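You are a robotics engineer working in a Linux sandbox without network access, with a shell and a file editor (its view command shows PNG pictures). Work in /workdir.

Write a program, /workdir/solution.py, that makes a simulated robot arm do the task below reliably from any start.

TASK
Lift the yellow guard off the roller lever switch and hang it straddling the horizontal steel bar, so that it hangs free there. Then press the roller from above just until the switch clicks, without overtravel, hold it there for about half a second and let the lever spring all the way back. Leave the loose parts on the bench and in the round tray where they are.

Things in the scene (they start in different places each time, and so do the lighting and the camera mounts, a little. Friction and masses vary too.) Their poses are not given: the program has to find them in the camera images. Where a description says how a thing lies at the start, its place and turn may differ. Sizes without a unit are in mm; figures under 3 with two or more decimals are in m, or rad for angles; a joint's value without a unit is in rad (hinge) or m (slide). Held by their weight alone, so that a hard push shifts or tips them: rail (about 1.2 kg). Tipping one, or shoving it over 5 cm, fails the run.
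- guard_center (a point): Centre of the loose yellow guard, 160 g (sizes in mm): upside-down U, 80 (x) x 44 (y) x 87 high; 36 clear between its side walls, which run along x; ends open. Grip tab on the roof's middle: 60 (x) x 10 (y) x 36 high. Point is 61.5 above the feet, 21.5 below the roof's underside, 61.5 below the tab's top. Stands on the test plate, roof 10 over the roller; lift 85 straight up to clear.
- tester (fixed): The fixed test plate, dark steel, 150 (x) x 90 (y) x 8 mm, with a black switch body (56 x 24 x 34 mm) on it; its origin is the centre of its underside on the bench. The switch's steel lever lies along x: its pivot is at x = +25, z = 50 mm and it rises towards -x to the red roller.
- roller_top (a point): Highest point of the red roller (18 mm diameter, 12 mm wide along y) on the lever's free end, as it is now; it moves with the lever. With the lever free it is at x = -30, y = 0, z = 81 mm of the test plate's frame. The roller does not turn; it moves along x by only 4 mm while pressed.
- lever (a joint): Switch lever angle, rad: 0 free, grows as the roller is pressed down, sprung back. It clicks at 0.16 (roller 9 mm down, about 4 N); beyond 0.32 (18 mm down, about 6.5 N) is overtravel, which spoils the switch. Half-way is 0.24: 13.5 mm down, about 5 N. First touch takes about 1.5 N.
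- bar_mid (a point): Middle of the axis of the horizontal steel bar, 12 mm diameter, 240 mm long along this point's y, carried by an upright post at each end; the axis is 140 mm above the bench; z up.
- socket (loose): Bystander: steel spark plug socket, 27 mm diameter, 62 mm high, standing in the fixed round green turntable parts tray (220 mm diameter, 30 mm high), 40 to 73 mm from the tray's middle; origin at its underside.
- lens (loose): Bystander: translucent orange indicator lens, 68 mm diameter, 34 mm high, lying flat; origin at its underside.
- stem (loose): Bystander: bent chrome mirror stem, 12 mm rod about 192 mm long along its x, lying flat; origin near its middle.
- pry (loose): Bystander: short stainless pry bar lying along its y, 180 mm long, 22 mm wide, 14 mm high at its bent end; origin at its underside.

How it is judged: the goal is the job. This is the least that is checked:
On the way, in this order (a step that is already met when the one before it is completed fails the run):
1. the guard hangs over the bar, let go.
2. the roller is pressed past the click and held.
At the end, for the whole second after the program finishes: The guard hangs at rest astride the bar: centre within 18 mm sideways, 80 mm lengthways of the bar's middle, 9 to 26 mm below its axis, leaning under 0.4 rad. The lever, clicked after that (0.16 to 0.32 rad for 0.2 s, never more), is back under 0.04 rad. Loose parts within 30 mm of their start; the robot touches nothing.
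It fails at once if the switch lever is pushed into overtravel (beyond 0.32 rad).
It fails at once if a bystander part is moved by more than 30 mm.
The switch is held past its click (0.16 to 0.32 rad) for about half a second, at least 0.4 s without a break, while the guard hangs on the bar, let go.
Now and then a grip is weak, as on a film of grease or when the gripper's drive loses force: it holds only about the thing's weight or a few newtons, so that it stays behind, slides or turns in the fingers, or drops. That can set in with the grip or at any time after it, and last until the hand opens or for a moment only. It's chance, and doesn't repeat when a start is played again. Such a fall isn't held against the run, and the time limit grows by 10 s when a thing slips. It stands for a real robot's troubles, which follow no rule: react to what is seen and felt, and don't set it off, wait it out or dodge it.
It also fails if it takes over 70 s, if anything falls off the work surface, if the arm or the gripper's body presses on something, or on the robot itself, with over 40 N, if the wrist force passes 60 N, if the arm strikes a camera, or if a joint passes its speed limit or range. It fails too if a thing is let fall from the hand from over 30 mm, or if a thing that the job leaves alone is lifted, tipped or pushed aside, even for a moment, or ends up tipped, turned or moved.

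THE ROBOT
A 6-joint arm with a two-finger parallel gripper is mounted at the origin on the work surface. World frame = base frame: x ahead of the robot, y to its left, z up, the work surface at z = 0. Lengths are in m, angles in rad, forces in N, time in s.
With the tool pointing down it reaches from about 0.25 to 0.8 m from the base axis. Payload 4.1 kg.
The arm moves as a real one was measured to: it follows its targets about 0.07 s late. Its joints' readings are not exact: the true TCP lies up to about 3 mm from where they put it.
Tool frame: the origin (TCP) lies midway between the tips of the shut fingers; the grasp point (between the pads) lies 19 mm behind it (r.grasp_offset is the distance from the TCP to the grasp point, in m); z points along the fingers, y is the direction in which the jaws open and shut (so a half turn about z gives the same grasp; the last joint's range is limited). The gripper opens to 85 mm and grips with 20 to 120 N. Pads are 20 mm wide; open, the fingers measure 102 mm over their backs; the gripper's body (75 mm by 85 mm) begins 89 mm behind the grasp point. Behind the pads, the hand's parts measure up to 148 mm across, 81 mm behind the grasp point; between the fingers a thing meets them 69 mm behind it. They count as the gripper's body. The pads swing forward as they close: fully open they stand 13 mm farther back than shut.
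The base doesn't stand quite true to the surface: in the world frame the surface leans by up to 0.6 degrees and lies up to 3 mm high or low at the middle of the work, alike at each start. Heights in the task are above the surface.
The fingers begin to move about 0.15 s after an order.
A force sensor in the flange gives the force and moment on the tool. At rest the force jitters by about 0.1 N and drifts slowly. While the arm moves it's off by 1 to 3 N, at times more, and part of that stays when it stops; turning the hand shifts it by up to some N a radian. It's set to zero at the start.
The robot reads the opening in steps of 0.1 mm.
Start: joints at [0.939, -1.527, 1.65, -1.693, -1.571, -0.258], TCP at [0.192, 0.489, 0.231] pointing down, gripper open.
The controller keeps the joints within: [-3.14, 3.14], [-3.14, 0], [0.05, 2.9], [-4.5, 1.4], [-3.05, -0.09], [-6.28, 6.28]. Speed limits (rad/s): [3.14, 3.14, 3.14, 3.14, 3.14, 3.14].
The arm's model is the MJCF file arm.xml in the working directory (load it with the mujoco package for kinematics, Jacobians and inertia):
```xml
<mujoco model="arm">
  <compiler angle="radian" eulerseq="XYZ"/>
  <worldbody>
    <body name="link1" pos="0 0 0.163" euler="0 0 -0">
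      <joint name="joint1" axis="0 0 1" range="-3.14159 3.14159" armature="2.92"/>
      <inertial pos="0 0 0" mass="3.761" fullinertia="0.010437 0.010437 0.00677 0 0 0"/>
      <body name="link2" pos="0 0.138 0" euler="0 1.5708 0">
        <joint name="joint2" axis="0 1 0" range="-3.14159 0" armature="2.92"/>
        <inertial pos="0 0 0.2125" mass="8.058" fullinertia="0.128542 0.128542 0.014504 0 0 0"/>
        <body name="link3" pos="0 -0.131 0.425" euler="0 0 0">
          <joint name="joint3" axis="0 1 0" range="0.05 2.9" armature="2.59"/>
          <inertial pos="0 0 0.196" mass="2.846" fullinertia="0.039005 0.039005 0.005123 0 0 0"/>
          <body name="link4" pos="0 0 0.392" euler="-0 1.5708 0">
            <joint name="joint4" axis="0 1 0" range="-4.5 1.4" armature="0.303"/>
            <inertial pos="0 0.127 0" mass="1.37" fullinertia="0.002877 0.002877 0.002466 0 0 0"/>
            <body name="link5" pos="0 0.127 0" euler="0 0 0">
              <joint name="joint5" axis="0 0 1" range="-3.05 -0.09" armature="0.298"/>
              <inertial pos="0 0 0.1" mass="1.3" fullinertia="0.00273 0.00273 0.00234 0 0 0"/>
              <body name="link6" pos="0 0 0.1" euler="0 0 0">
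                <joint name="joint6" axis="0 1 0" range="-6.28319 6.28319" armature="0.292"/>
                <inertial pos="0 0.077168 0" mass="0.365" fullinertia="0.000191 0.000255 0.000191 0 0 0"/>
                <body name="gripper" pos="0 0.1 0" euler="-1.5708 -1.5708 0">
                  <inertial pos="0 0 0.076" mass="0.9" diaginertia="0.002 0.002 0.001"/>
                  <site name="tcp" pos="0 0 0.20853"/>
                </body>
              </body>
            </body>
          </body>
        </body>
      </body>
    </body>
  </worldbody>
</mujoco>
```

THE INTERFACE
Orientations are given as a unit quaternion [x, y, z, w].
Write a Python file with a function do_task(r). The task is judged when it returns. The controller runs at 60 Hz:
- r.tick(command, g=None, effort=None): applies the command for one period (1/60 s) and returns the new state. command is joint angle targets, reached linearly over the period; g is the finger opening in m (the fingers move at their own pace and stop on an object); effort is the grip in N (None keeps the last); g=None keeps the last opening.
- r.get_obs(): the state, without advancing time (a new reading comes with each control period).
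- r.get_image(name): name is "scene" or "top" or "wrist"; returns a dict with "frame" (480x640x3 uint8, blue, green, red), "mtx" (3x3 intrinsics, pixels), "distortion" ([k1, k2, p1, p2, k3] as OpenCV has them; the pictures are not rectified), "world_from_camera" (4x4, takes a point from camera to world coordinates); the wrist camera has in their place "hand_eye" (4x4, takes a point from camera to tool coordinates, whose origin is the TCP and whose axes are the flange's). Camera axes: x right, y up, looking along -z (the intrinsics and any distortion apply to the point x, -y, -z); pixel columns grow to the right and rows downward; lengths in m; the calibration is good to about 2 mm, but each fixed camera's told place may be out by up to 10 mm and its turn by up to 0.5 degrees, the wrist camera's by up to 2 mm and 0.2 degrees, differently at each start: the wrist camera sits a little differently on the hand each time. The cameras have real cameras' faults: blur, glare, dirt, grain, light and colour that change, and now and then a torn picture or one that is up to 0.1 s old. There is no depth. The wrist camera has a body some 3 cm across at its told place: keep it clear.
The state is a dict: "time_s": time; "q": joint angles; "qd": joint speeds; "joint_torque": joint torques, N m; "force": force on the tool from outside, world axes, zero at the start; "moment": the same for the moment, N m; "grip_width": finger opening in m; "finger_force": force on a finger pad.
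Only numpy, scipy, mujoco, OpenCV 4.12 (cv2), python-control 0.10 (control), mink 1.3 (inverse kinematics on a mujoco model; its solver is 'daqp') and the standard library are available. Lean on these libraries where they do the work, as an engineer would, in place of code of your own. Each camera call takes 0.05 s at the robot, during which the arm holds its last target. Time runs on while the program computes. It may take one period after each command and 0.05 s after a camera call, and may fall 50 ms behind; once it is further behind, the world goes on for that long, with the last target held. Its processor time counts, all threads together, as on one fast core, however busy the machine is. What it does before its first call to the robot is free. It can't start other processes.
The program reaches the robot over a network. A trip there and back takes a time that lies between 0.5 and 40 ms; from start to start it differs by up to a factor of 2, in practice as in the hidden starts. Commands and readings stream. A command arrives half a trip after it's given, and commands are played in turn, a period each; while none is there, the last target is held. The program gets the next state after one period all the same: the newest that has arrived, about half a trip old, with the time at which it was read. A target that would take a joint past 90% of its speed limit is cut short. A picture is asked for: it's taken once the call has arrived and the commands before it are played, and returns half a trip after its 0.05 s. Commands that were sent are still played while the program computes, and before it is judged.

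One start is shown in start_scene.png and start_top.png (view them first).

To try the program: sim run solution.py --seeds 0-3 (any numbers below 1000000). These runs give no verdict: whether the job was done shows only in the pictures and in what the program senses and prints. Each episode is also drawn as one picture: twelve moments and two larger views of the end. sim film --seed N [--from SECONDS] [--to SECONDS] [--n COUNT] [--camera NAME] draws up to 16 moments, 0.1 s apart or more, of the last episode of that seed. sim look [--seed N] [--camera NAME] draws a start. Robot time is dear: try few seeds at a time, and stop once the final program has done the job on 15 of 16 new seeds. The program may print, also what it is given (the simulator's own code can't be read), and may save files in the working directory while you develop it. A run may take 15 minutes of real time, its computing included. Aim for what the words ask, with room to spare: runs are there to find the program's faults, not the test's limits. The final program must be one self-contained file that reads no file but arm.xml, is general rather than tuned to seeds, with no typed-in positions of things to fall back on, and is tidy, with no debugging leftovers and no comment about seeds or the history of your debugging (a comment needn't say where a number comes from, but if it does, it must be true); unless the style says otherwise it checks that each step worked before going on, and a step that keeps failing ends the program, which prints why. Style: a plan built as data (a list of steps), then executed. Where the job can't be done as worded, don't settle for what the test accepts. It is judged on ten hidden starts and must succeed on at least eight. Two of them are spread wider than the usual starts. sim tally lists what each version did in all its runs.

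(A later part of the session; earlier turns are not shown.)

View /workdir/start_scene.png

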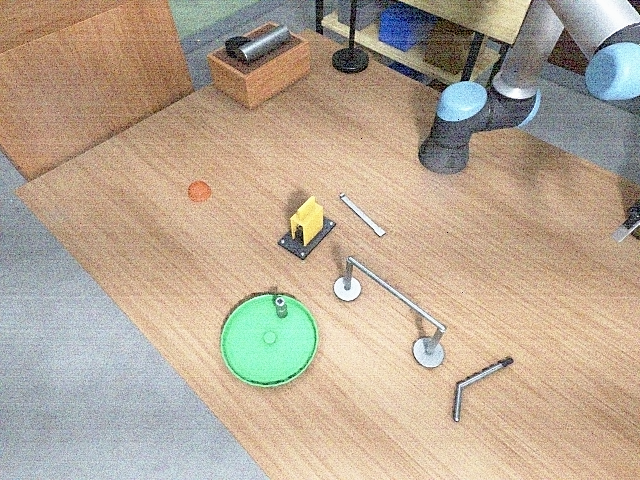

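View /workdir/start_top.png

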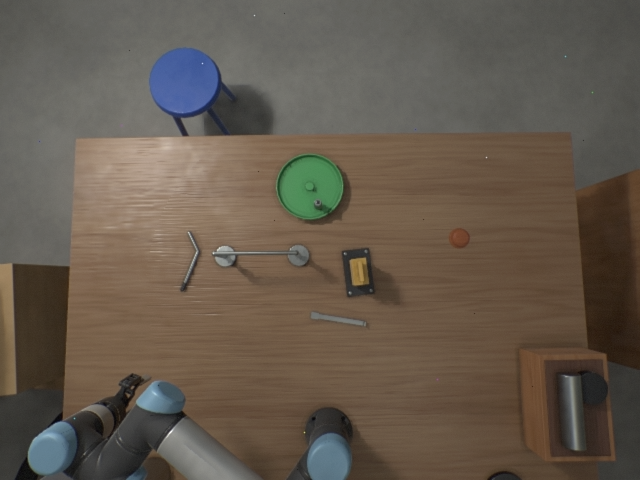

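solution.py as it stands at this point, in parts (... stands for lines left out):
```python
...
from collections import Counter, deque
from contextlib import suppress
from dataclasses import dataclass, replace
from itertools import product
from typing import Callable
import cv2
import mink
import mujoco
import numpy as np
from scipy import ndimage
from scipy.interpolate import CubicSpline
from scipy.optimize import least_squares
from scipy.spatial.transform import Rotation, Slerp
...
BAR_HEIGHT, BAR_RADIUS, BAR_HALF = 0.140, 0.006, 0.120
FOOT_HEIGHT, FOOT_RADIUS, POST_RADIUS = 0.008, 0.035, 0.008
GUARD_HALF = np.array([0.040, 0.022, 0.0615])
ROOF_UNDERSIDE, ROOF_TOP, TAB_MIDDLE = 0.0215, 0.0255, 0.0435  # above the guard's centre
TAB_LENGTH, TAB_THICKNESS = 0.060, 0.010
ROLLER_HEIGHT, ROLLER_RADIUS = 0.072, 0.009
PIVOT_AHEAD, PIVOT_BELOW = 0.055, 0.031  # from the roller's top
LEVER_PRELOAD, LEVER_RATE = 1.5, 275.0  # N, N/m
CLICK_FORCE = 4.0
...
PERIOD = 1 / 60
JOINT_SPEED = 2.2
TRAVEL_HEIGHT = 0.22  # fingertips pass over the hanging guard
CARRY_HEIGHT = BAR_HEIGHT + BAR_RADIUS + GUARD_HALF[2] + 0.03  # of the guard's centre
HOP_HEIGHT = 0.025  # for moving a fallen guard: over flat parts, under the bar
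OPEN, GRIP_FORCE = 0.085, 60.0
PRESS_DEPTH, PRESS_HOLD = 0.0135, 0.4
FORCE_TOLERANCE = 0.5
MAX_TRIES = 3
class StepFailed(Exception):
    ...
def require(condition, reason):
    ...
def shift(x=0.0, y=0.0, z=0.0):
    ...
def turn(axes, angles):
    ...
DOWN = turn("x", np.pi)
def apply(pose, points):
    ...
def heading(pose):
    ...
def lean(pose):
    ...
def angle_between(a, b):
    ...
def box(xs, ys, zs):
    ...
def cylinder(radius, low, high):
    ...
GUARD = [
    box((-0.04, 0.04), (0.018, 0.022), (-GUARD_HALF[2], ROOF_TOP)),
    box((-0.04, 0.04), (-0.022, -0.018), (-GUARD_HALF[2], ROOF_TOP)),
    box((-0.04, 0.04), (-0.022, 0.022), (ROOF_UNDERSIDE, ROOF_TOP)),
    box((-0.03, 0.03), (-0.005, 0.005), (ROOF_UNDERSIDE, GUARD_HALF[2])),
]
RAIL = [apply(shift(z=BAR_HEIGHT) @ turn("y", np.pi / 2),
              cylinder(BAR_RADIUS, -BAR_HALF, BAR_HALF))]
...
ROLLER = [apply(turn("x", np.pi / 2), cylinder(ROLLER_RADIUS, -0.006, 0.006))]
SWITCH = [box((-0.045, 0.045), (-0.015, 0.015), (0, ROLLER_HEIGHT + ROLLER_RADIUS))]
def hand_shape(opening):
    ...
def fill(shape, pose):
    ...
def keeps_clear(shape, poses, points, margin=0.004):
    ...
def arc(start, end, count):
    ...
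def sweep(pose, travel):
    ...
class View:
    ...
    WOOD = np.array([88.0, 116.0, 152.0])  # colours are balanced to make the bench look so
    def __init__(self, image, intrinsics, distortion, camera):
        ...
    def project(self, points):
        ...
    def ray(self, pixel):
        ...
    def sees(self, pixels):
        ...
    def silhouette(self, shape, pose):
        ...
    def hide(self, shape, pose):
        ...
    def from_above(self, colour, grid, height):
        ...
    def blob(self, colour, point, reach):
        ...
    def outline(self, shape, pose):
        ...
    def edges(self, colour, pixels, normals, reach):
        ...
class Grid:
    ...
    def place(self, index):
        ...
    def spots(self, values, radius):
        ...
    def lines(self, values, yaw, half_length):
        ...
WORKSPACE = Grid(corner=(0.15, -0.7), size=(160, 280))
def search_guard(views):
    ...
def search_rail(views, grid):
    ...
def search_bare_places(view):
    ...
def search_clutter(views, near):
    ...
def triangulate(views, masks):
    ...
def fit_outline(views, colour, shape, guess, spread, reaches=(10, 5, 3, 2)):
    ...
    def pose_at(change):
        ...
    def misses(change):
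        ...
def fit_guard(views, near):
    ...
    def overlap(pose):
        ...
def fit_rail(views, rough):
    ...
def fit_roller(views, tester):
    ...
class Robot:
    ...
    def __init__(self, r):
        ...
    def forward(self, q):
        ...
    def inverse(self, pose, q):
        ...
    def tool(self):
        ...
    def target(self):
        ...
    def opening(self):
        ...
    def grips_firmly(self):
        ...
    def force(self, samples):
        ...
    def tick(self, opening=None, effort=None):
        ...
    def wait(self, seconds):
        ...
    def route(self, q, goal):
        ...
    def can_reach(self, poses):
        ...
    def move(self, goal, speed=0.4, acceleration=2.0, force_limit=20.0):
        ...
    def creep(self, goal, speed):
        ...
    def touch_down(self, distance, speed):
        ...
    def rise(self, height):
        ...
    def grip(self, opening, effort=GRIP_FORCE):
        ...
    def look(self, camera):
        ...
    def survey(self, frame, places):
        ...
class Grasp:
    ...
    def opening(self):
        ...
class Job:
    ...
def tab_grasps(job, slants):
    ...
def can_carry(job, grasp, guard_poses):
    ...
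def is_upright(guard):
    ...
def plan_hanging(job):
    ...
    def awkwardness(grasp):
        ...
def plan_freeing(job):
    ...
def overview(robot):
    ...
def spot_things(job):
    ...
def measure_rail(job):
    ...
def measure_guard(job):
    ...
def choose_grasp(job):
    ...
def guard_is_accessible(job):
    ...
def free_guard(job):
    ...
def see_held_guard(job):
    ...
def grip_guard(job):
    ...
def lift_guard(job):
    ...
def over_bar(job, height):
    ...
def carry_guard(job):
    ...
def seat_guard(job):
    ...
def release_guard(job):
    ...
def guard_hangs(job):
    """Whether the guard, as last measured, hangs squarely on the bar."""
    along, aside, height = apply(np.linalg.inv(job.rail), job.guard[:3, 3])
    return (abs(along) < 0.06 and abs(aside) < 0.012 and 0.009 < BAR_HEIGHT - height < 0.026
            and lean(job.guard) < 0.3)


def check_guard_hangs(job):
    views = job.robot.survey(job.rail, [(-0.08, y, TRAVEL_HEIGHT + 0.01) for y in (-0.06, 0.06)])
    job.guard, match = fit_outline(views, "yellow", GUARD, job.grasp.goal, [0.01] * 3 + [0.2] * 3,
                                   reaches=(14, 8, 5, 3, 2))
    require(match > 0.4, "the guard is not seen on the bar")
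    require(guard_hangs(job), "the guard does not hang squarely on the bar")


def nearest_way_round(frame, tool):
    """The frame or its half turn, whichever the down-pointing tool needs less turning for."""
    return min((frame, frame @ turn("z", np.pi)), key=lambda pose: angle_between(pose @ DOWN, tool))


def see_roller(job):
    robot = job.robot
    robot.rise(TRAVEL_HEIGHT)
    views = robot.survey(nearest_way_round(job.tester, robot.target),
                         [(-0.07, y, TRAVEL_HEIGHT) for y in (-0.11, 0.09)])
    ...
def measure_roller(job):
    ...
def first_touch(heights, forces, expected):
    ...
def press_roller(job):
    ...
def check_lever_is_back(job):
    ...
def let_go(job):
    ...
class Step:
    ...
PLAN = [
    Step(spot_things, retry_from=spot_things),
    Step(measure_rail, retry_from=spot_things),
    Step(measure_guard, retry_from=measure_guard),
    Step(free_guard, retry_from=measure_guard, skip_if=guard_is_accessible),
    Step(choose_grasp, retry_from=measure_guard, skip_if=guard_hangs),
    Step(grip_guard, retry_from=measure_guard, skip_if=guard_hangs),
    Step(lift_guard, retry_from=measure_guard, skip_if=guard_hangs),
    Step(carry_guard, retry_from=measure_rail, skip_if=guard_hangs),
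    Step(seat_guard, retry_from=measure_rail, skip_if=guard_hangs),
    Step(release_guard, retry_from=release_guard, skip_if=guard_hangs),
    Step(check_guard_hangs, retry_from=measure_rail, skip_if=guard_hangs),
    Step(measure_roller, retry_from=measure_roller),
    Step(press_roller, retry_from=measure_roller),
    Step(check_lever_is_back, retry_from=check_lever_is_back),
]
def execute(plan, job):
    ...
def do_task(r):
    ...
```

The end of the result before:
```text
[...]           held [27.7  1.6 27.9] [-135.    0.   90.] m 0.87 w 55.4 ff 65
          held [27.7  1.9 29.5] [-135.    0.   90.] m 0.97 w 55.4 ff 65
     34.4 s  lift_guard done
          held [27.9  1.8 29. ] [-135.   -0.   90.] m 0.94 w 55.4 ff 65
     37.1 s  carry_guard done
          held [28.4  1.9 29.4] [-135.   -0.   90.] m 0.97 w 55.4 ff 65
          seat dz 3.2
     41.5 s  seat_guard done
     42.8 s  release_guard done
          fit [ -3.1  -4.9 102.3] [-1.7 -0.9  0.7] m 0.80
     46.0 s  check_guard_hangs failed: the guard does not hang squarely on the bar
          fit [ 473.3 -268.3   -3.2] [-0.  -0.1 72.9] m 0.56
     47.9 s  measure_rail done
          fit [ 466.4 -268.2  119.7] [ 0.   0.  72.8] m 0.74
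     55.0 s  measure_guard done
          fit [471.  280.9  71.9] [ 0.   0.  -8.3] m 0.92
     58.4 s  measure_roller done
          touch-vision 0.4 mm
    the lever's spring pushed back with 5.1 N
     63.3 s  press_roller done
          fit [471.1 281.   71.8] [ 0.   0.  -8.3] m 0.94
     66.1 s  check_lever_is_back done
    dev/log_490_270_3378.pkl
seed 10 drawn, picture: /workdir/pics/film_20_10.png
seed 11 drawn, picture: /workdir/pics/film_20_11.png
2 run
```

```bash
cd /workdir; sim film --seed 11 --from 41.4 --to 43 --n 12 --camera wrist; cp $(ls -t pics/*|head -1) dev/f.png; python -c "
from dev.u import *
L,V=load('dev/log_490_270_3378.pkl');S=dict(L['steps'])
I=[draw(v,GUARD,S['check_guard_hangs']['guard'],4,60,50) for v in V if v.step=='check_guard_hangs']+[draw(v,GUARD,S['measure_guard']['guard'],4,60,50) for v in V if v.step=='measure_guard'and v.t>50 and v.cam=='wrist']
cv2.imwrite('dev/m.png',np.hstack(I))"
```

View /workdir/dev/m.png

View /workdir/dev/f.png

```text
picture: /workdir/pics/part_3_11.png
```

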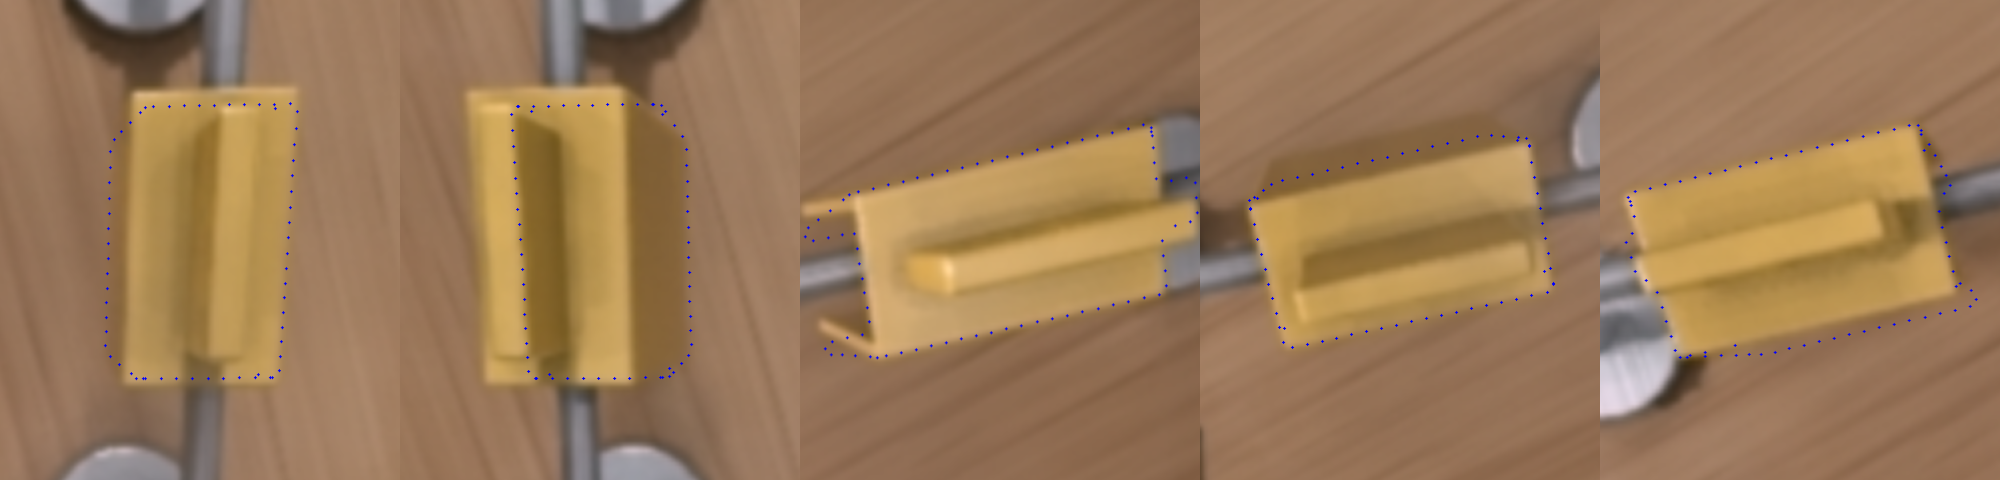

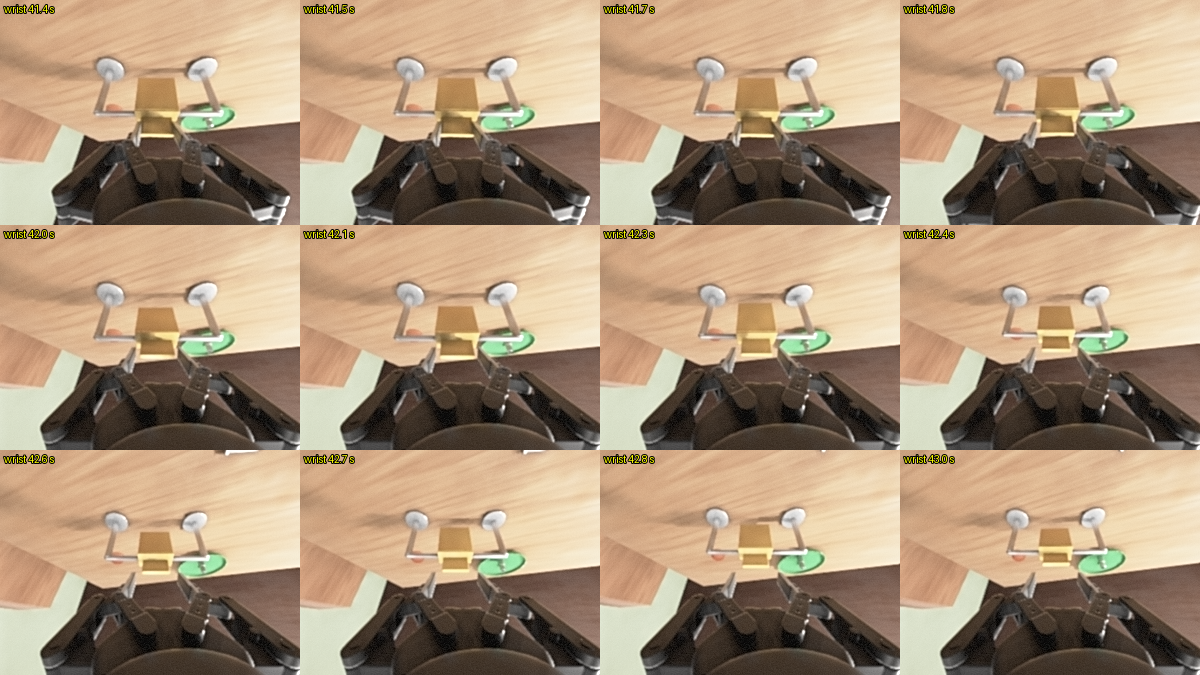

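```bash
cd /workdir; python - <<'E'
from dev.ed import *
between("def check_guard_hangs","def nearest_way",'''def check_guard_hangs(job):
    """Look from both sides. Each view is fitted alone, as the guard may still swing about the bar."""
    views = job.robot.survey(job.rail, [(-0.08, y, TRAVEL_HEIGHT + 0.01) for y in (-0.06, 0.06)])
    below_bar = shift(z=BAR_RADIUS - ROOF_UNDERSIDE)
    for view in views:
        swung, match = fit_outline([view], "yellow", [apply(below_bar, part) for part in GUARD],
                                   job.rail @ shift(z=BAR_HEIGHT), [0.01, 0.003, 0.001, 0.1, 0, 0.03])
        job.guard = swung @ below_bar
        require(match > 0.45, "the guard is not seen on the bar")
        require(guard_hangs(job), "the guard does not hang squarely on the bar")


''')
save()
E
python -c "
from dev.u import *
import solution
from types import SimpleNamespace as N
fo=solution.fit_outline
for f in sorted(glob.glob('dev/log_*')):
  L=pickle.load(open(f,'rb'));S=dict(L['steps'])
  if sum(v[0]=='check_guard_hangs' for v in L['views'])<2:continue
  L,V=load(f);R=S['check_guard_hangs']['rail'];print(f)
  def g(*a,**k):x=fo(*a,**k);print('   ',P(np.linalg.inv(R)@x[0]),round(x[1],2));return x
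  solution.fit_outline=g
  try:check_guard_hangs(N(rail=R,robot=N(survey=lambda *a:[v for v in V if v.step=='check_guard_hangs'])))
  except StepFailed as e:print('   FAIL',e)
"; sim film --seed 11 --from 66.4 --to 67.4 --n 8 --camera scene; cp $(ls -t pics/*|head -1) dev/f.png; python -c "
import cv2,numpy as np
I=cv2.imread('dev/f.png');T=[I[i//3*300:][:300,i%3*400:][:,:400][60:150,130:210] for i in range(8)]
cv2.imwrite('dev/f.png',cv2.resize(np.hstack(T),None,fx=3,fy=3,interpolation=cv2.INTER_CUBIC))"
```

View /workdir/dev/f.png

```bash
cd /workdir; sed -n '/^class Robot/,$p' solution.py; wc -l solution.py; awk 'length>105' solution.py
```

```text
dev/log_420_320_2040.pkl
    (array([  0.4,   0.5, 140.5]), array([ 5.44,  0.  , -0.15])) 0.95
    (array([  0. ,   0. , 140.7]), array([ 1.52,  0.  , -0.45])) 0.97
dev/log_435_-204_2454.pkl
    (array([  0.5,  -0. , 139.2]), array([0.26, 0.  , 0.24])) 0.99
    (array([  0.6,  -0.5, 137.4]), array([-1.8,  0. , -0. ])) 0.88
dev/log_470_260_2209.pkl
    (array([  2.3,  -0.7, 139.9]), array([ 0.75,  0.  , -0.08])) 0.96
    (array([  1.9,  -0.6, 139.5]), array([ 2.52,  0.  , -0.52])) 0.94
dev/log_490_270_3378.pkl
    (array([ -3.2,   2.7, 139.1]), array([-6.19,  0.  ,  0.55])) 0.9
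    (array([ -2.6,  -9.9, 140.3]), array([2.68, 0.  , 1.28])) 0.81
dev/log_495_-169_2261.pkl
    (array([  0.3,   0.3, 139.8]), array([-1.67, -0.  , -0.02])) 0.72
    (array([  1. ,   0.7, 139.7]), array([-1.04,  0.  ,  0.13])) 0.94
dev/log_560_-254_2726.pkl
    (array([ -2.1, -14.9, 140. ]), array([-7.05,  0.  , -4.04])) 0.33
   FAIL the guard is not seen on the bar
dev/log_610_165_1853.pkl
    (array([  3.9,  -1. , 138.4]), array([ 5.24,  0.  , -0.34])) 0.74
    (array([  3.6,  -1.6, 138.9]), array([ 2.3 ,  0.  , -0.63])) 0.97
dev/log_610_245_2277.pkl
    (array([ -0. ,  -0.5, 140.9]), array([2.26, 0.  , 0.29])) 0.99
    (array([ -0.4,  -0.1, 139.9]), array([1.6 , 0.  , 0.01])) 0.98
picture: /workdir/pics/part_4_11.png
```

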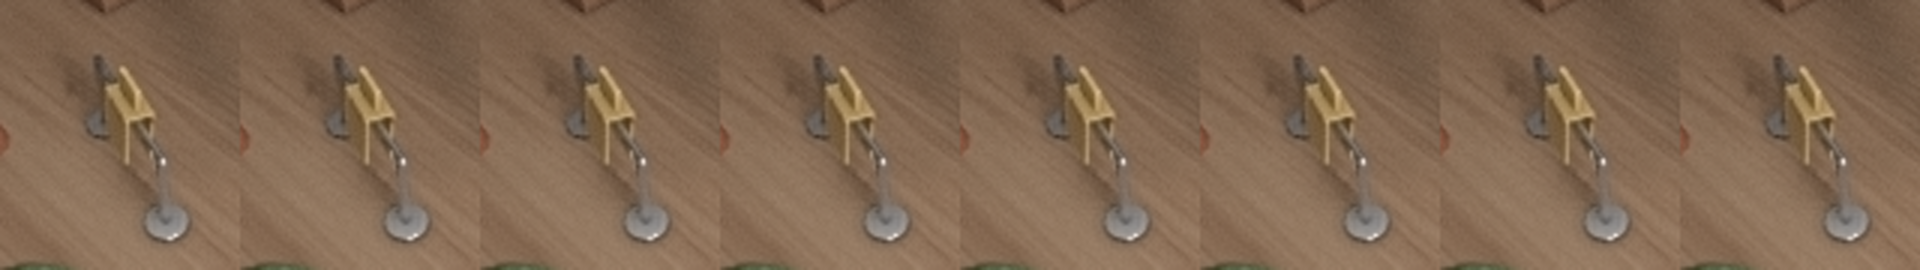

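```text
class Robot:
    """Tool moves, gripper, force readings and pictures on top of the joint interface."""

    def __init__(self, r):
        model = mujoco.MjModel.from_xml_path("arm.xml")
        model.jnt_limited[5] = False  # route() keeps the last joint in its range
        self.kinematics = mink.Configuration(model)
        self.task = mink.FrameTask("tcp", "site", position_cost=1.0, orientation_cost=0.3)
        self.limits = [mink.ConfigurationLimit(model, min_distance_from_limits=0.1)]
        self.r = r
        self.state = r.get_obs()
        self.command = np.array(self.state["q"])
        self.forces = deque([self.state["force"]], maxlen=30)
        self.home = self.target  # out of the fixed cameras' way
        self.camera_shape = [r.get_image("wrist")["hand_eye"][:3, 3] + box(*[(-0.025, 0.025)] * 3)]

    def forward(self, q):
        self.kinematics.update(q)
        return self.kinematics.get_transform_frame_to_world("tcp", "site").as_matrix()

    def inverse(self, pose, q):
        self.kinematics.update(q)
        self.task.set_target(mink.SE3.from_matrix(pose))
        for _ in range(20):
            step = mink.solve_ik(self.kinematics, [self.task], 1.0, "daqp", 1e-6, limits=self.limits)
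            self.kinematics.integrate_inplace(step, 1.0)
            if np.linalg.norm(self.task.compute_error(self.kinematics)) < 2e-5:
                return self.kinematics.q
        raise StepFailed(f"the arm cannot reach {pose[:3, 3].round(3)}")

    @property
    def tool(self):
        return self.forward(self.state["q"])

    @property
    def target(self):
        return self.forward(self.command)

    @property
    def opening(self):
        return self.state["grip_width"]

    @property
    def grips_firmly(self):
        return self.state["finger_force"] > 0.6 * GRIP_FORCE

    def force(self, samples):
        return np.mean(list(self.forces)[-samples:], axis=0)

    def tick(self, opening=None, effort=None):
        self.state = self.r.tick(self.command, opening, effort)
        self.forces.append(self.state["force"])

    def wait(self, seconds):
        for _ in range(round(seconds / PERIOD)):
            self.tick()

    def route(self, q, goal):
        """Joint angles along the tool's way from q to the goal, as a spline over 0 to 1."""
        start = self.forward(q)
        rotation = Slerp([0, 1], Rotation.from_matrix([start[:3, :3], goal[:3, :3]]))
        distance = np.linalg.norm(goal[:3, 3] - start[:3, 3])
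        count = 3 + int(distance / 0.05 + angle_between(start, goal) / 0.3)
        knots = [q]
        for s, point in zip(np.linspace(0, 1, count)[1:], arc(start[:3, 3], goal[:3, 3], count)[1:]):
            pose = shift(*point)
            pose[:3, :3] = rotation(s).as_matrix()
            knots.append(self.inverse(pose, knots[-1]))
        knots = np.array(knots)
        if abs(knots[-1, 5]) > 5.0 and abs(knots[-1, 5] - q[5]) > 0.8:  # turn the other way round
            knots[:, 5] -= np.sign(knots[-1, 5]) * np.linspace(0, 2 * np.pi, count)
        require(abs(knots[-1, 5]) < 6.2, "the wrist cannot turn that far")
        return CubicSpline(np.linspace(0, 1, count), knots)

    def can_reach(self, poses):
        """Whether the tool can visit the poses in turn, the elbow neither straight nor folded."""
        q = self.command
        for pose in poses:
            try:
                q = self.route(q, pose)(1)
            except StepFailed:
                return False
            if not 0.4 < q[2] < 2.5:
                return False
        return True

    def move(self, goal, speed=0.4, acceleration=2.0, force_limit=20.0):
        """Minimum-jerk move at a mean speed; backs off and fails if the hand meets something."""
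        route = self.route(self.command, goal)
        distance = np.linalg.norm(goal[:3, 3] - self.target[:3, 3])
        swing = abs(route(np.linspace(0, 1, 20), 1)).max()
        duration = max(0.2, distance / speed, np.sqrt(5.8 * distance / acceleration),
                       1.875 * swing / JOINT_SPEED, np.sqrt(0.7 * swing))
        before, trail = self.force(6), deque([self.command], maxlen=15)
        for u in np.linspace(0, 1, int(duration / PERIOD) + 2)[1:]:
            self.command = route(u ** 3 * (10 - 15 * u + 6 * u * u))
            self.tick()
            if np.linalg.norm(self.force(2) - before) > force_limit:
                for command in reversed(trail):
                    self.command = command
                    self.tick()
                self.wait(0.2)
                raise StepFailed("the hand met something on its way")
            trail.append(self.command)

    def creep(self, goal, speed):
        """Move at a steady, low speed, yielding after each period so that the caller can stop."""
        route = self.route(self.command, goal)
        count = int(np.linalg.norm(goal[:3, 3] - self.target[:3, 3]) / speed / PERIOD) + 2
        for s in np.linspace(0, 1, count)[1:]:
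            self.command = route(s)
            self.tick()
            yield

    def touch_down(self, distance, speed):
        """Go down until something bears the load, and rest there; False if nothing does."""
        self.wait(0.2)
        trail = deque([self.command], maxlen=9)
        for _ in self.creep(shift(z=-distance) @ self.target, speed):
            if self.force(2)[2] - np.median(self.forces, axis=0)[2] > 2.0:
                self.command = trail[0]  # the arm lags: this is about where it touched
                self.wait(0.15)
                return True
            trail.append(self.command)
        return False

    def rise(self, height):
        """Go straight up until the TCP is at least this high."""
        missing = height - self.target[2, 3]
        if missing > 0.002:
            self.move(shift(z=missing) @ self.target)

    def grip(self, opening, effort=GRIP_FORCE):
        """Move the fingers and wait until they stand still."""
        self.tick(opening, effort)
        self.wait(0.25)
        for _ in range(20):
            before = self.opening
            self.wait(0.1)
            if abs(self.opening - before) < 0.0002:
                break

    def look(self, camera):
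        """A view from the median of three pictures, which is rid of tears and some grain."""
        if camera == "wrist":
            self.wait(0.25)  # for the arm to settle
        shots = [self.r.get_image(camera) for _ in range(3)]
        self.tick()
        image, shot = np.median([s["frame"] for s in shots], axis=0), shots[0]
        if camera != "wrist":
            return View(image, shot["mtx"], shot["distortion"], np.array(shot["world_from_camera"]))
        view = View(image, shot["mtx"], shot["distortion"], self.tool @ shot["hand_eye"])
        view.hide(hand_shape(self.opening), self.tool)
        return view

    def survey(self, frame, places):
        """Wrist views with the tool pointing down at each place, given in a frame."""
        poses = [frame @ shift(*place) @ DOWN for place in places]
        here = self.target[:3, 3]
        if np.linalg.norm(poses[-1][:3, 3] - here) < np.linalg.norm(poses[0][:3, 3] - here):
            poses.reverse()
        views = []
        for pose in poses:
            self.move(pose)
            views.append(self.look("wrist"))
        return views


# ---------------------------------------------------------- grasp planning

@dataclass
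class Grasp:
    hand: np.ndarray         # the tool in the guard's frame
    width: float             # of the tab between the pads
    approach: float          # length of the last stretch to it, along the fingers
    goal: np.ndarray = None  # the pose to which it is to take the guard

    @property
    def opening(self):
        return max(0.045, self.width + 0.014)


@dataclass
class Job:
    """The robot and what it has found out so far."""
    robot: Robot
    rail: np.ndarray = None
    bare_places: np.ndarray = None
    tester: np.ndarray = None      # on the bench, under the guard as first seen
    guard_near: np.ndarray = None  # where to look for the guard next, if known
    guard: np.ndarray = None
    obstacles: np.ndarray = None   # points in the things around the guard
    grasp: Grasp = None
    held: np.ndarray = None        # the guard in the tool frame
    roller: np.ndarray = None


def tab_grasps(job, slants):
    """Grasps across and along the tab, at slants to it in degrees, that the hand has room for.

    A positive slant puts the guard's body on the wrist camera's side of the fingers.
    """
    for quarter, slant in product(range(4), np.radians(slants)):
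        width, breadth = (TAB_LENGTH, TAB_THICKNESS) if quarter % 2 else (TAB_THICKNESS, TAB_LENGTH)
        if abs(slant) < 1:  # as deep as leaves the pads' corners 5 mm above the roof
            at = TAB_MIDDLE
            depth = (at - ROOF_TOP - 0.005 - 0.011 * abs(np.sin(slant))) / np.cos(slant)
        else:               # from the side, and further from the roof the more the hand leans
            at, depth = TAB_MIDDLE + 0.02 * abs(np.cos(slant)), 0.015 - breadth / 2
        hand = shift(z=at) @ turn("ZY", (quarter * np.pi / 2, slant)) @ DOWN @ shift(z=depth)
        pick = job.guard @ hand
        for approach in (0.05, 0.1, 0.16):
            grasp = Grasp(hand, width, approach)
            shape = hand_shape(grasp.opening) + job.robot.camera_shape
            way = sweep(pick, -approach * pick[:3, 2])
            way += sweep(way[-1], (0, 0, BAR_HEIGHT))
            if (lean(pick @ DOWN) < 1.0 and apply(pick, np.vstack(shape))[:, 2].min() > 0.002
                    and keeps_clear(shape, way, job.obstacles)):
                yield grasp
                break


def can_carry(job, grasp, guard_poses):
    """Whether the guard and the hand on it stay clear of the obstacles."""
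    hand = hand_shape(grasp.width) + job.robot.camera_shape
    return (keeps_clear(GUARD, guard_poses, job.obstacles, margin=0)
            and keeps_clear(hand, [pose @ grasp.hand for pose in guard_poses], job.obstacles))


def is_upright(guard):
    return lean(guard) < 0.6


def plan_hanging(job):
    """The grasp that keeps the hand most upright, picking up and hanging, or None.

    A guard that has fallen over is taken on a slant, so that the hand can right it.
    """
    start = job.robot.target
    hung = job.rail @ shift(z=BAR_HEIGHT + BAR_RADIUS - ROOF_UNDERSIDE)
    grasps = [replace(grasp, goal=hung @ turn("z", flip))
              for grasp in tab_grasps(job, (0, 25, 45)) for flip in (0, np.pi)]

    def awkwardness(grasp):
        pick, hang = job.guard @ grasp.hand, grasp.goal @ grasp.hand
        return (lean(pick @ DOWN) ** 2 + lean(hang @ DOWN) ** 2 + 8 * grasp.width
                + 0.03 * (angle_between(start, pick) + angle_between(pick, hang))
                + 0.05 * angle_between(hang, job.rail @ DOWN))

    # An upright guard comes off the switch or the bar by its open underside.
    way_up = [] if is_upright(job.guard) else sweep(shift(z=0.02) @ job.guard, (0, 0, BAR_HEIGHT))
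    for grasp in sorted(grasps, key=awkwardness):
        stops = [shift(z=lift) @ guard @ grasp.hand
                 for guard, lift in product((job.guard, grasp.goal), (0, 0.15))]
        if can_carry(job, grasp, way_up) and job.robot.can_reach(stops):
            return grasp
    return None


def plan_freeing(job):
    """A grasp that lays a fallen guard on a bare place from which it can be hung, or None."""
    lifted = shift(z=HOP_HEIGHT) @ job.guard
    grasps = [grasp for grasp in tab_grasps(job, (45, 65, 90, 115))
              if job.robot.can_reach([job.guard @ grasp.hand, shift(z=0.2) @ job.guard @ grasp.hand])]
    grasps.sort(key=lambda grasp: 5 * lean(job.guard @ grasp.hand @ DOWN)
                + angle_between(job.robot.target, job.guard @ grasp.hand))
    travels = sorted((np.append(place - job.guard[:2, 3], 0) for place in job.bare_places
                      if 0.38 < np.linalg.norm(place) < 0.7), key=np.linalg.norm)
    for travel, grasp in product(travels[:100], grasps):
        way = sweep(lifted, travel)
        if not can_carry(job, grasp, way[2:]):  # at first it may touch what it fell against
            continue
        for yaw in np.radians([0, -45, 45, -90, 90, -135, 135, 175]):
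            spin = [shift(*way[-1][:3, 3]) @ turn("z", a) @ shift(*-lifted[:3, 3]) @ lifted
                    for a in np.linspace(0, yaw, 8)]
            goal = shift(z=-HOP_HEIGHT) @ spin[-1]
            if (can_carry(job, grasp, spin) and job.robot.can_reach([goal @ grasp.hand])
                    and plan_hanging(replace(job, guard=goal))):
                return replace(grasp, goal=goal)
    return None


# ------------------------------------------------------------------- steps

def overview(robot):
    """The fixed cameras' views, with the arm out of their way."""
    robot.rise(TRAVEL_HEIGHT)
    robot.move(robot.home)
    return [robot.look("top"), robot.look("scene")]


def spot_things(job):
    views = overview(job.robot)
    job.rail = search_rail(views, WORKSPACE)
    job.guard_near = search_guard(views)
    job.bare_places = search_bare_places(views[0])


def measure_rail(job):
    views = job.robot.survey(job.rail, [(-0.08, y, TRAVEL_HEIGHT) for y in (-0.06, 0.08)])
    rail, match = fit_rail(views, job.rail)
    require(match > 0.5 and abs(rail[2, 3]) < 0.015, "the rail's outline does not match the pictures")
    job.rail = rail


def measure_guard(job):
    robot = job.robot
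    near, job.guard_near = job.guard_near, None
    robot.tick(OPEN)
    if near is None:
        near = search_guard(overview(robot))
    frame = shift(*near[:2]) @ turn("z", np.arctan2(near[1], near[0]))
    views = robot.survey(frame, [(-0.09, -0.08, TRAVEL_HEIGHT), (-0.03, 0, TRAVEL_HEIGHT),
                                 (-0.09, 0.08, TRAVEL_HEIGHT)])
    job.guard, match = fit_guard(views, near)
    require(match > 0.55, "the guard's outline does not match the pictures")
    if job.tester is None:
        job.tester = shift(*job.guard[:2, 3]) @ turn("z", heading(job.guard))
    job.obstacles = np.vstack([fill(RAIL, job.rail), fill(SWITCH, job.tester),
                               search_clutter(views, near)])


def choose_grasp(job):
    job.grasp = plan_hanging(job)
    require(job.grasp, "the hand cannot get at the guard's tab")


def guard_is_accessible(job):
    return is_upright(job.guard) or plan_hanging(job) is not None


def free_guard(job):
    """Move a guard that has fallen in an awkward spot into the open."""
    robot = job.robot
    job.grasp = plan_freeing(job)
    require(job.grasp, "the hand cannot get at the fallen guard")
    grip_guard(job)
    travel = job.grasp.goal[:2, 3] - job.guard[:2, 3]
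    down = job.grasp.goal @ job.grasp.hand
    robot.move(shift(z=HOP_HEIGHT) @ robot.target, speed=0.08, force_limit=6)
    robot.move(shift(*travel) @ robot.target, acceleration=1.0, force_limit=7)
    robot.move(shift(z=HOP_HEIGHT) @ down, force_limit=10)
    robot.move(shift(z=0.012) @ down, speed=0.06, force_limit=6)
    require(robot.touch_down(0.04, 0.015), "the guard did not meet the bench")
    release_guard(job)
    job.guard_near = job.grasp.goal[:3, 3]
    measure_guard(job)


def see_held_guard(job):
    """The guard's pose in the tool frame. The camera's offset in it cancels that in the rail's."""
    robot = job.robot
    require(abs(robot.opening - job.grasp.width) < 0.0065, "the tab is not between the fingers")
    view = robot.look("wrist")
    # From this side only a shift can be measured well; a large turn shows as a poor match.
    moved, match = fit_outline([view], "yellow", [apply(job.held, part) for part in GUARD],
                               robot.tool, [0.002, 0.003, 0.008, 0, 0, 0], reaches=(5, 3, 2))
    require(match > 0.25, "the guard is not seen in the hand")
    return np.linalg.inv(robot.tool) @ moved @ job.held


def grip_guard(job):
    robot = job.robot
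    pick = job.guard @ job.grasp.hand
    ready = pick @ shift(z=-job.grasp.approach)
    robot.tick(job.grasp.opening)
    robot.move(shift(z=max(0, TRAVEL_HEIGHT - ready[2, 3])) @ ready)
    robot.move(ready, force_limit=10)
    robot.move(pick, acceleration=0.3, force_limit=8)
    robot.grip(0)
    job.held = np.linalg.inv(job.grasp.hand)
    # The pads swing forward as they close, so ease the guard off what it stands on.
    robot.move(shift(z=0.002) @ pick, force_limit=35)
    job.held = see_held_guard(job)
    require(robot.grips_firmly, "the grip is weak")


def lift_guard(job):
    """Lift a little and see that the guard comes along, then lift it clear."""
    robot = job.robot
    up = job.guard[:3, 2] if is_upright(job.guard) else np.array([0, 0, 1.0])
    robot.move(shift(*0.02 * up) @ robot.target, speed=0.05, force_limit=10)
    held = see_held_guard(job)
    require(np.linalg.norm(held[:3, 3] - job.held[:3, 3]) < 0.008, "the guard slides in the fingers")
    require(robot.grips_firmly, "the grip is weak")
    height = max(0.05, CARRY_HEIGHT - (robot.target @ job.held)[2, 3])
    robot.move(shift(*height * up / up[2]) @ robot.target, speed=0.15, acceleration=1.0,
               force_limit=6)
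    job.held = see_held_guard(job)


def over_bar(job, height):
    """The tool pose that holds the guard at this height above its place on the bar."""
    return shift(z=height) @ job.grasp.goal @ np.linalg.inv(job.held)


def carry_guard(job):
    robot = job.robot
    height = CARRY_HEIGHT - job.grasp.goal[2, 3]
    robot.rise(over_bar(job, height)[2, 3] - 0.005)
    robot.move(over_bar(job, height), acceleration=1.2)
    job.held = see_held_guard(job)
    robot.move(over_bar(job, height - 0.015))


def seat_guard(job):
    """Lower the guard astride the bar until its roof is felt to rest on it."""
    robot = job.robot
    robot.move(over_bar(job, 0.03), speed=0.06, force_limit=6)
    job.held = see_held_guard(job)
    robot.move(over_bar(job, 0.022), speed=0.02, force_limit=6)
    require(robot.touch_down(0.034, 0.01), "the guard's roof did not meet the bar")


def release_guard(job):
    robot = job.robot
    robot.grip(job.grasp.opening)
    job.held = None
    require(robot.opening > job.grasp.width + 0.01, "the fingers did not open")
    robot.move(robot.target @ shift(z=-0.05), speed=0.1)
    robot.rise(TRAVEL_HEIGHT)


def guard_hangs(job):
    """Whether the guard, as last measured, hangs squarely on the bar."""
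    along, aside, height = apply(np.linalg.inv(job.rail), job.guard[:3, 3])
    return (abs(along) < 0.06 and abs(aside) < 0.012 and 0.009 < BAR_HEIGHT - height < 0.026
            and lean(job.guard) < 0.3)


def check_guard_hangs(job):
    """Look from both sides. Each view is fitted alone, as the guard may still swing about the bar."""
    views = job.robot.survey(job.rail, [(-0.08, y, TRAVEL_HEIGHT + 0.01) for y in (-0.06, 0.06)])
    below_bar = shift(z=BAR_RADIUS - ROOF_UNDERSIDE)
    for view in views:
        swung, match = fit_outline([view], "yellow", [apply(below_bar, part) for part in GUARD],
                                   job.rail @ shift(z=BAR_HEIGHT), [0.01, 0.003, 0.001, 0.1, 0, 0.03])
        job.guard = swung @ below_bar
        require(match > 0.45, "the guard is not seen on the bar")
        require(guard_hangs(job), "the guard does not hang squarely on the bar")


def nearest_way_round(frame, tool):
    """The frame or its half turn, whichever the down-pointing tool needs less turning for."""
    return min((frame, frame @ turn("z", np.pi)), key=lambda pose: angle_between(pose @ DOWN, tool))


def see_roller(job):
    robot = job.robot
    robot.rise(TRAVEL_HEIGHT)
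    views = robot.survey(nearest_way_round(job.tester, robot.target),
                         [(-0.07, y, TRAVEL_HEIGHT) for y in (-0.11, 0.09)])
    roller, match = fit_roller(views, job.tester)
    require(match > 0.4 and abs(roller[2, 3] - ROLLER_HEIGHT) < 0.012,
            "the roller is not seen at its height")
    return roller


def measure_roller(job):
    job.robot.tick(0, GRIP_FORCE)
    job.roller = see_roller(job)


def first_touch(heights, forces, expected):
    """The height at which the lever's spring law, plus a sensor offset, best explains the forces."""
    tops = expected + np.arange(-0.008, 0.008, 0.0001)
    depth = tops[:, None] - np.array(heights)
    spring = (depth > 0) * (LEVER_PRELOAD + LEVER_RATE * depth)
    return tops[np.var(np.array(forces) - spring, axis=1).argmin()]


def press_roller(job):
    """Feel for the roller with shut fingertips, then press it midway between click and overtravel."""
    robot = job.robot
    require(robot.opening < 0.003, "the fingers are not shut")
    top = job.roller[2, 3] + ROLLER_RADIUS
    on_top = nearest_way_round(job.roller @ shift(-0.002, 0, ROLLER_RADIUS), robot.target) @ DOWN
    robot.move(shift(z=TRAVEL_HEIGHT - 0.02 - top) @ on_top)
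    robot.move(shift(z=0.009) @ on_top, speed=0.15)
    robot.wait(0.4)
    free = robot.force(12)
    heights, forces = [], []
    for _ in robot.creep(shift(z=-0.011) @ on_top, 0.007):
        heights.append(robot.tool[2, 3])
        forces.append(robot.force(1)[2])
        if robot.force(8)[2] - free[2] > 2.8:
            break
    require(robot.force(8)[2] - free[2] > LEVER_PRELOAD, "the roller was not felt")
    top = first_touch(heights, forces, top)
    robot.wait(0.15)
    robot.move(shift(z=top - PRESS_DEPTH - robot.tool[2, 3]) @ robot.target, speed=0.03)
    robot.wait(PRESS_HOLD)
    pressing = robot.force(12)
    robot.move(shift(z=PRESS_DEPTH + 0.008) @ robot.target, speed=0.04)
    robot.wait(0.3)
    # The fingertips' friction turns the lever too, so count its moment about the pivot.
    drag, _, push = (pressing - (free + robot.force(10)) / 2) @ job.roller[:3, :3]
    load = push + drag * (PIVOT_BELOW - PRESS_DEPTH) / PIVOT_AHEAD
    print(f"the lever's spring pushed back with {load:.1f} N")
    require(load > CLICK_FORCE - FORCE_TOLERANCE, "the force stayed short of the click's")


def check_lever_is_back(job):
    require(see_roller(job)[2, 3] > job.roller[2, 3] - 0.003, "the lever has not sprung back")


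def let_go(job):
    """After a failed step: set down whatever is in the hand, draw back and see where it is."""
    robot = job.robot
    if job.held is not None:
        if robot.opening > 0.004:
            require(robot.touch_down(robot.target[2, 3], 0.02), "nowhere to set the guard down")
        release_guard(job)
        with suppress(StepFailed):  # measure_guard then looks with the arm out of the way
            job.guard_near = search_guard([robot.look(name) for name in ("top", "scene", "wrist")])
    robot.rise(TRAVEL_HEIGHT)


# -------------------------------------------------------------------- plan

@dataclass
class Step:
    action: Callable          # does the step and checks it, raising StepFailed
    retry_from: Callable      # the action at which the plan resumes if it fails
    skip_if: Callable = None  # says that the step's aim is already met


PLAN = [
    Step(spot_things, retry_from=spot_things),
    Step(measure_rail, retry_from=spot_things),
    Step(measure_guard, retry_from=measure_guard),
    Step(free_guard, retry_from=measure_guard, skip_if=guard_is_accessible),
    Step(choose_grasp, retry_from=measure_guard, skip_if=guard_hangs),
    Step(grip_guard, retry_from=measure_guard, skip_if=guard_hangs),
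    Step(lift_guard, retry_from=measure_guard, skip_if=guard_hangs),
    Step(carry_guard, retry_from=measure_rail, skip_if=guard_hangs),
    Step(seat_guard, retry_from=measure_rail, skip_if=guard_hangs),
    Step(release_guard, retry_from=release_guard, skip_if=guard_hangs),
    Step(check_guard_hangs, retry_from=measure_rail, skip_if=guard_hangs),
    Step(measure_roller, retry_from=measure_roller),
    Step(press_roller, retry_from=measure_roller),
    Step(check_lever_is_back, retry_from=check_lever_is_back),
]


def execute(plan, job):
    actions = [step.action for step in plan]
    failures = Counter()
    index = 0
    while index < len(plan):
        step = plan[index]
        name = step.action.__name__
        index += 1
        if step.skip_if and step.skip_if(job):
            continue
        try:
            step.action(job)
            print(f"{job.robot.state['time_s']:5.1f} s  {name} done")
        except StepFailed as reason:
            print(f"{job.robot.state['time_s']:5.1f} s  {name} failed: {reason}")
            let_go(job)
            failures[name] += 1
            require(failures[name] < MAX_TRIES, f"{name} failed {MAX_TRIES} times: {reason}")
            index = actions.index(step.retry_from)


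def do_task(r):
    try:
        execute(PLAN, Job(Robot(r)))
    except StepFailed as reason:
        print(f"giving up: {reason}")
995 solution.py
```

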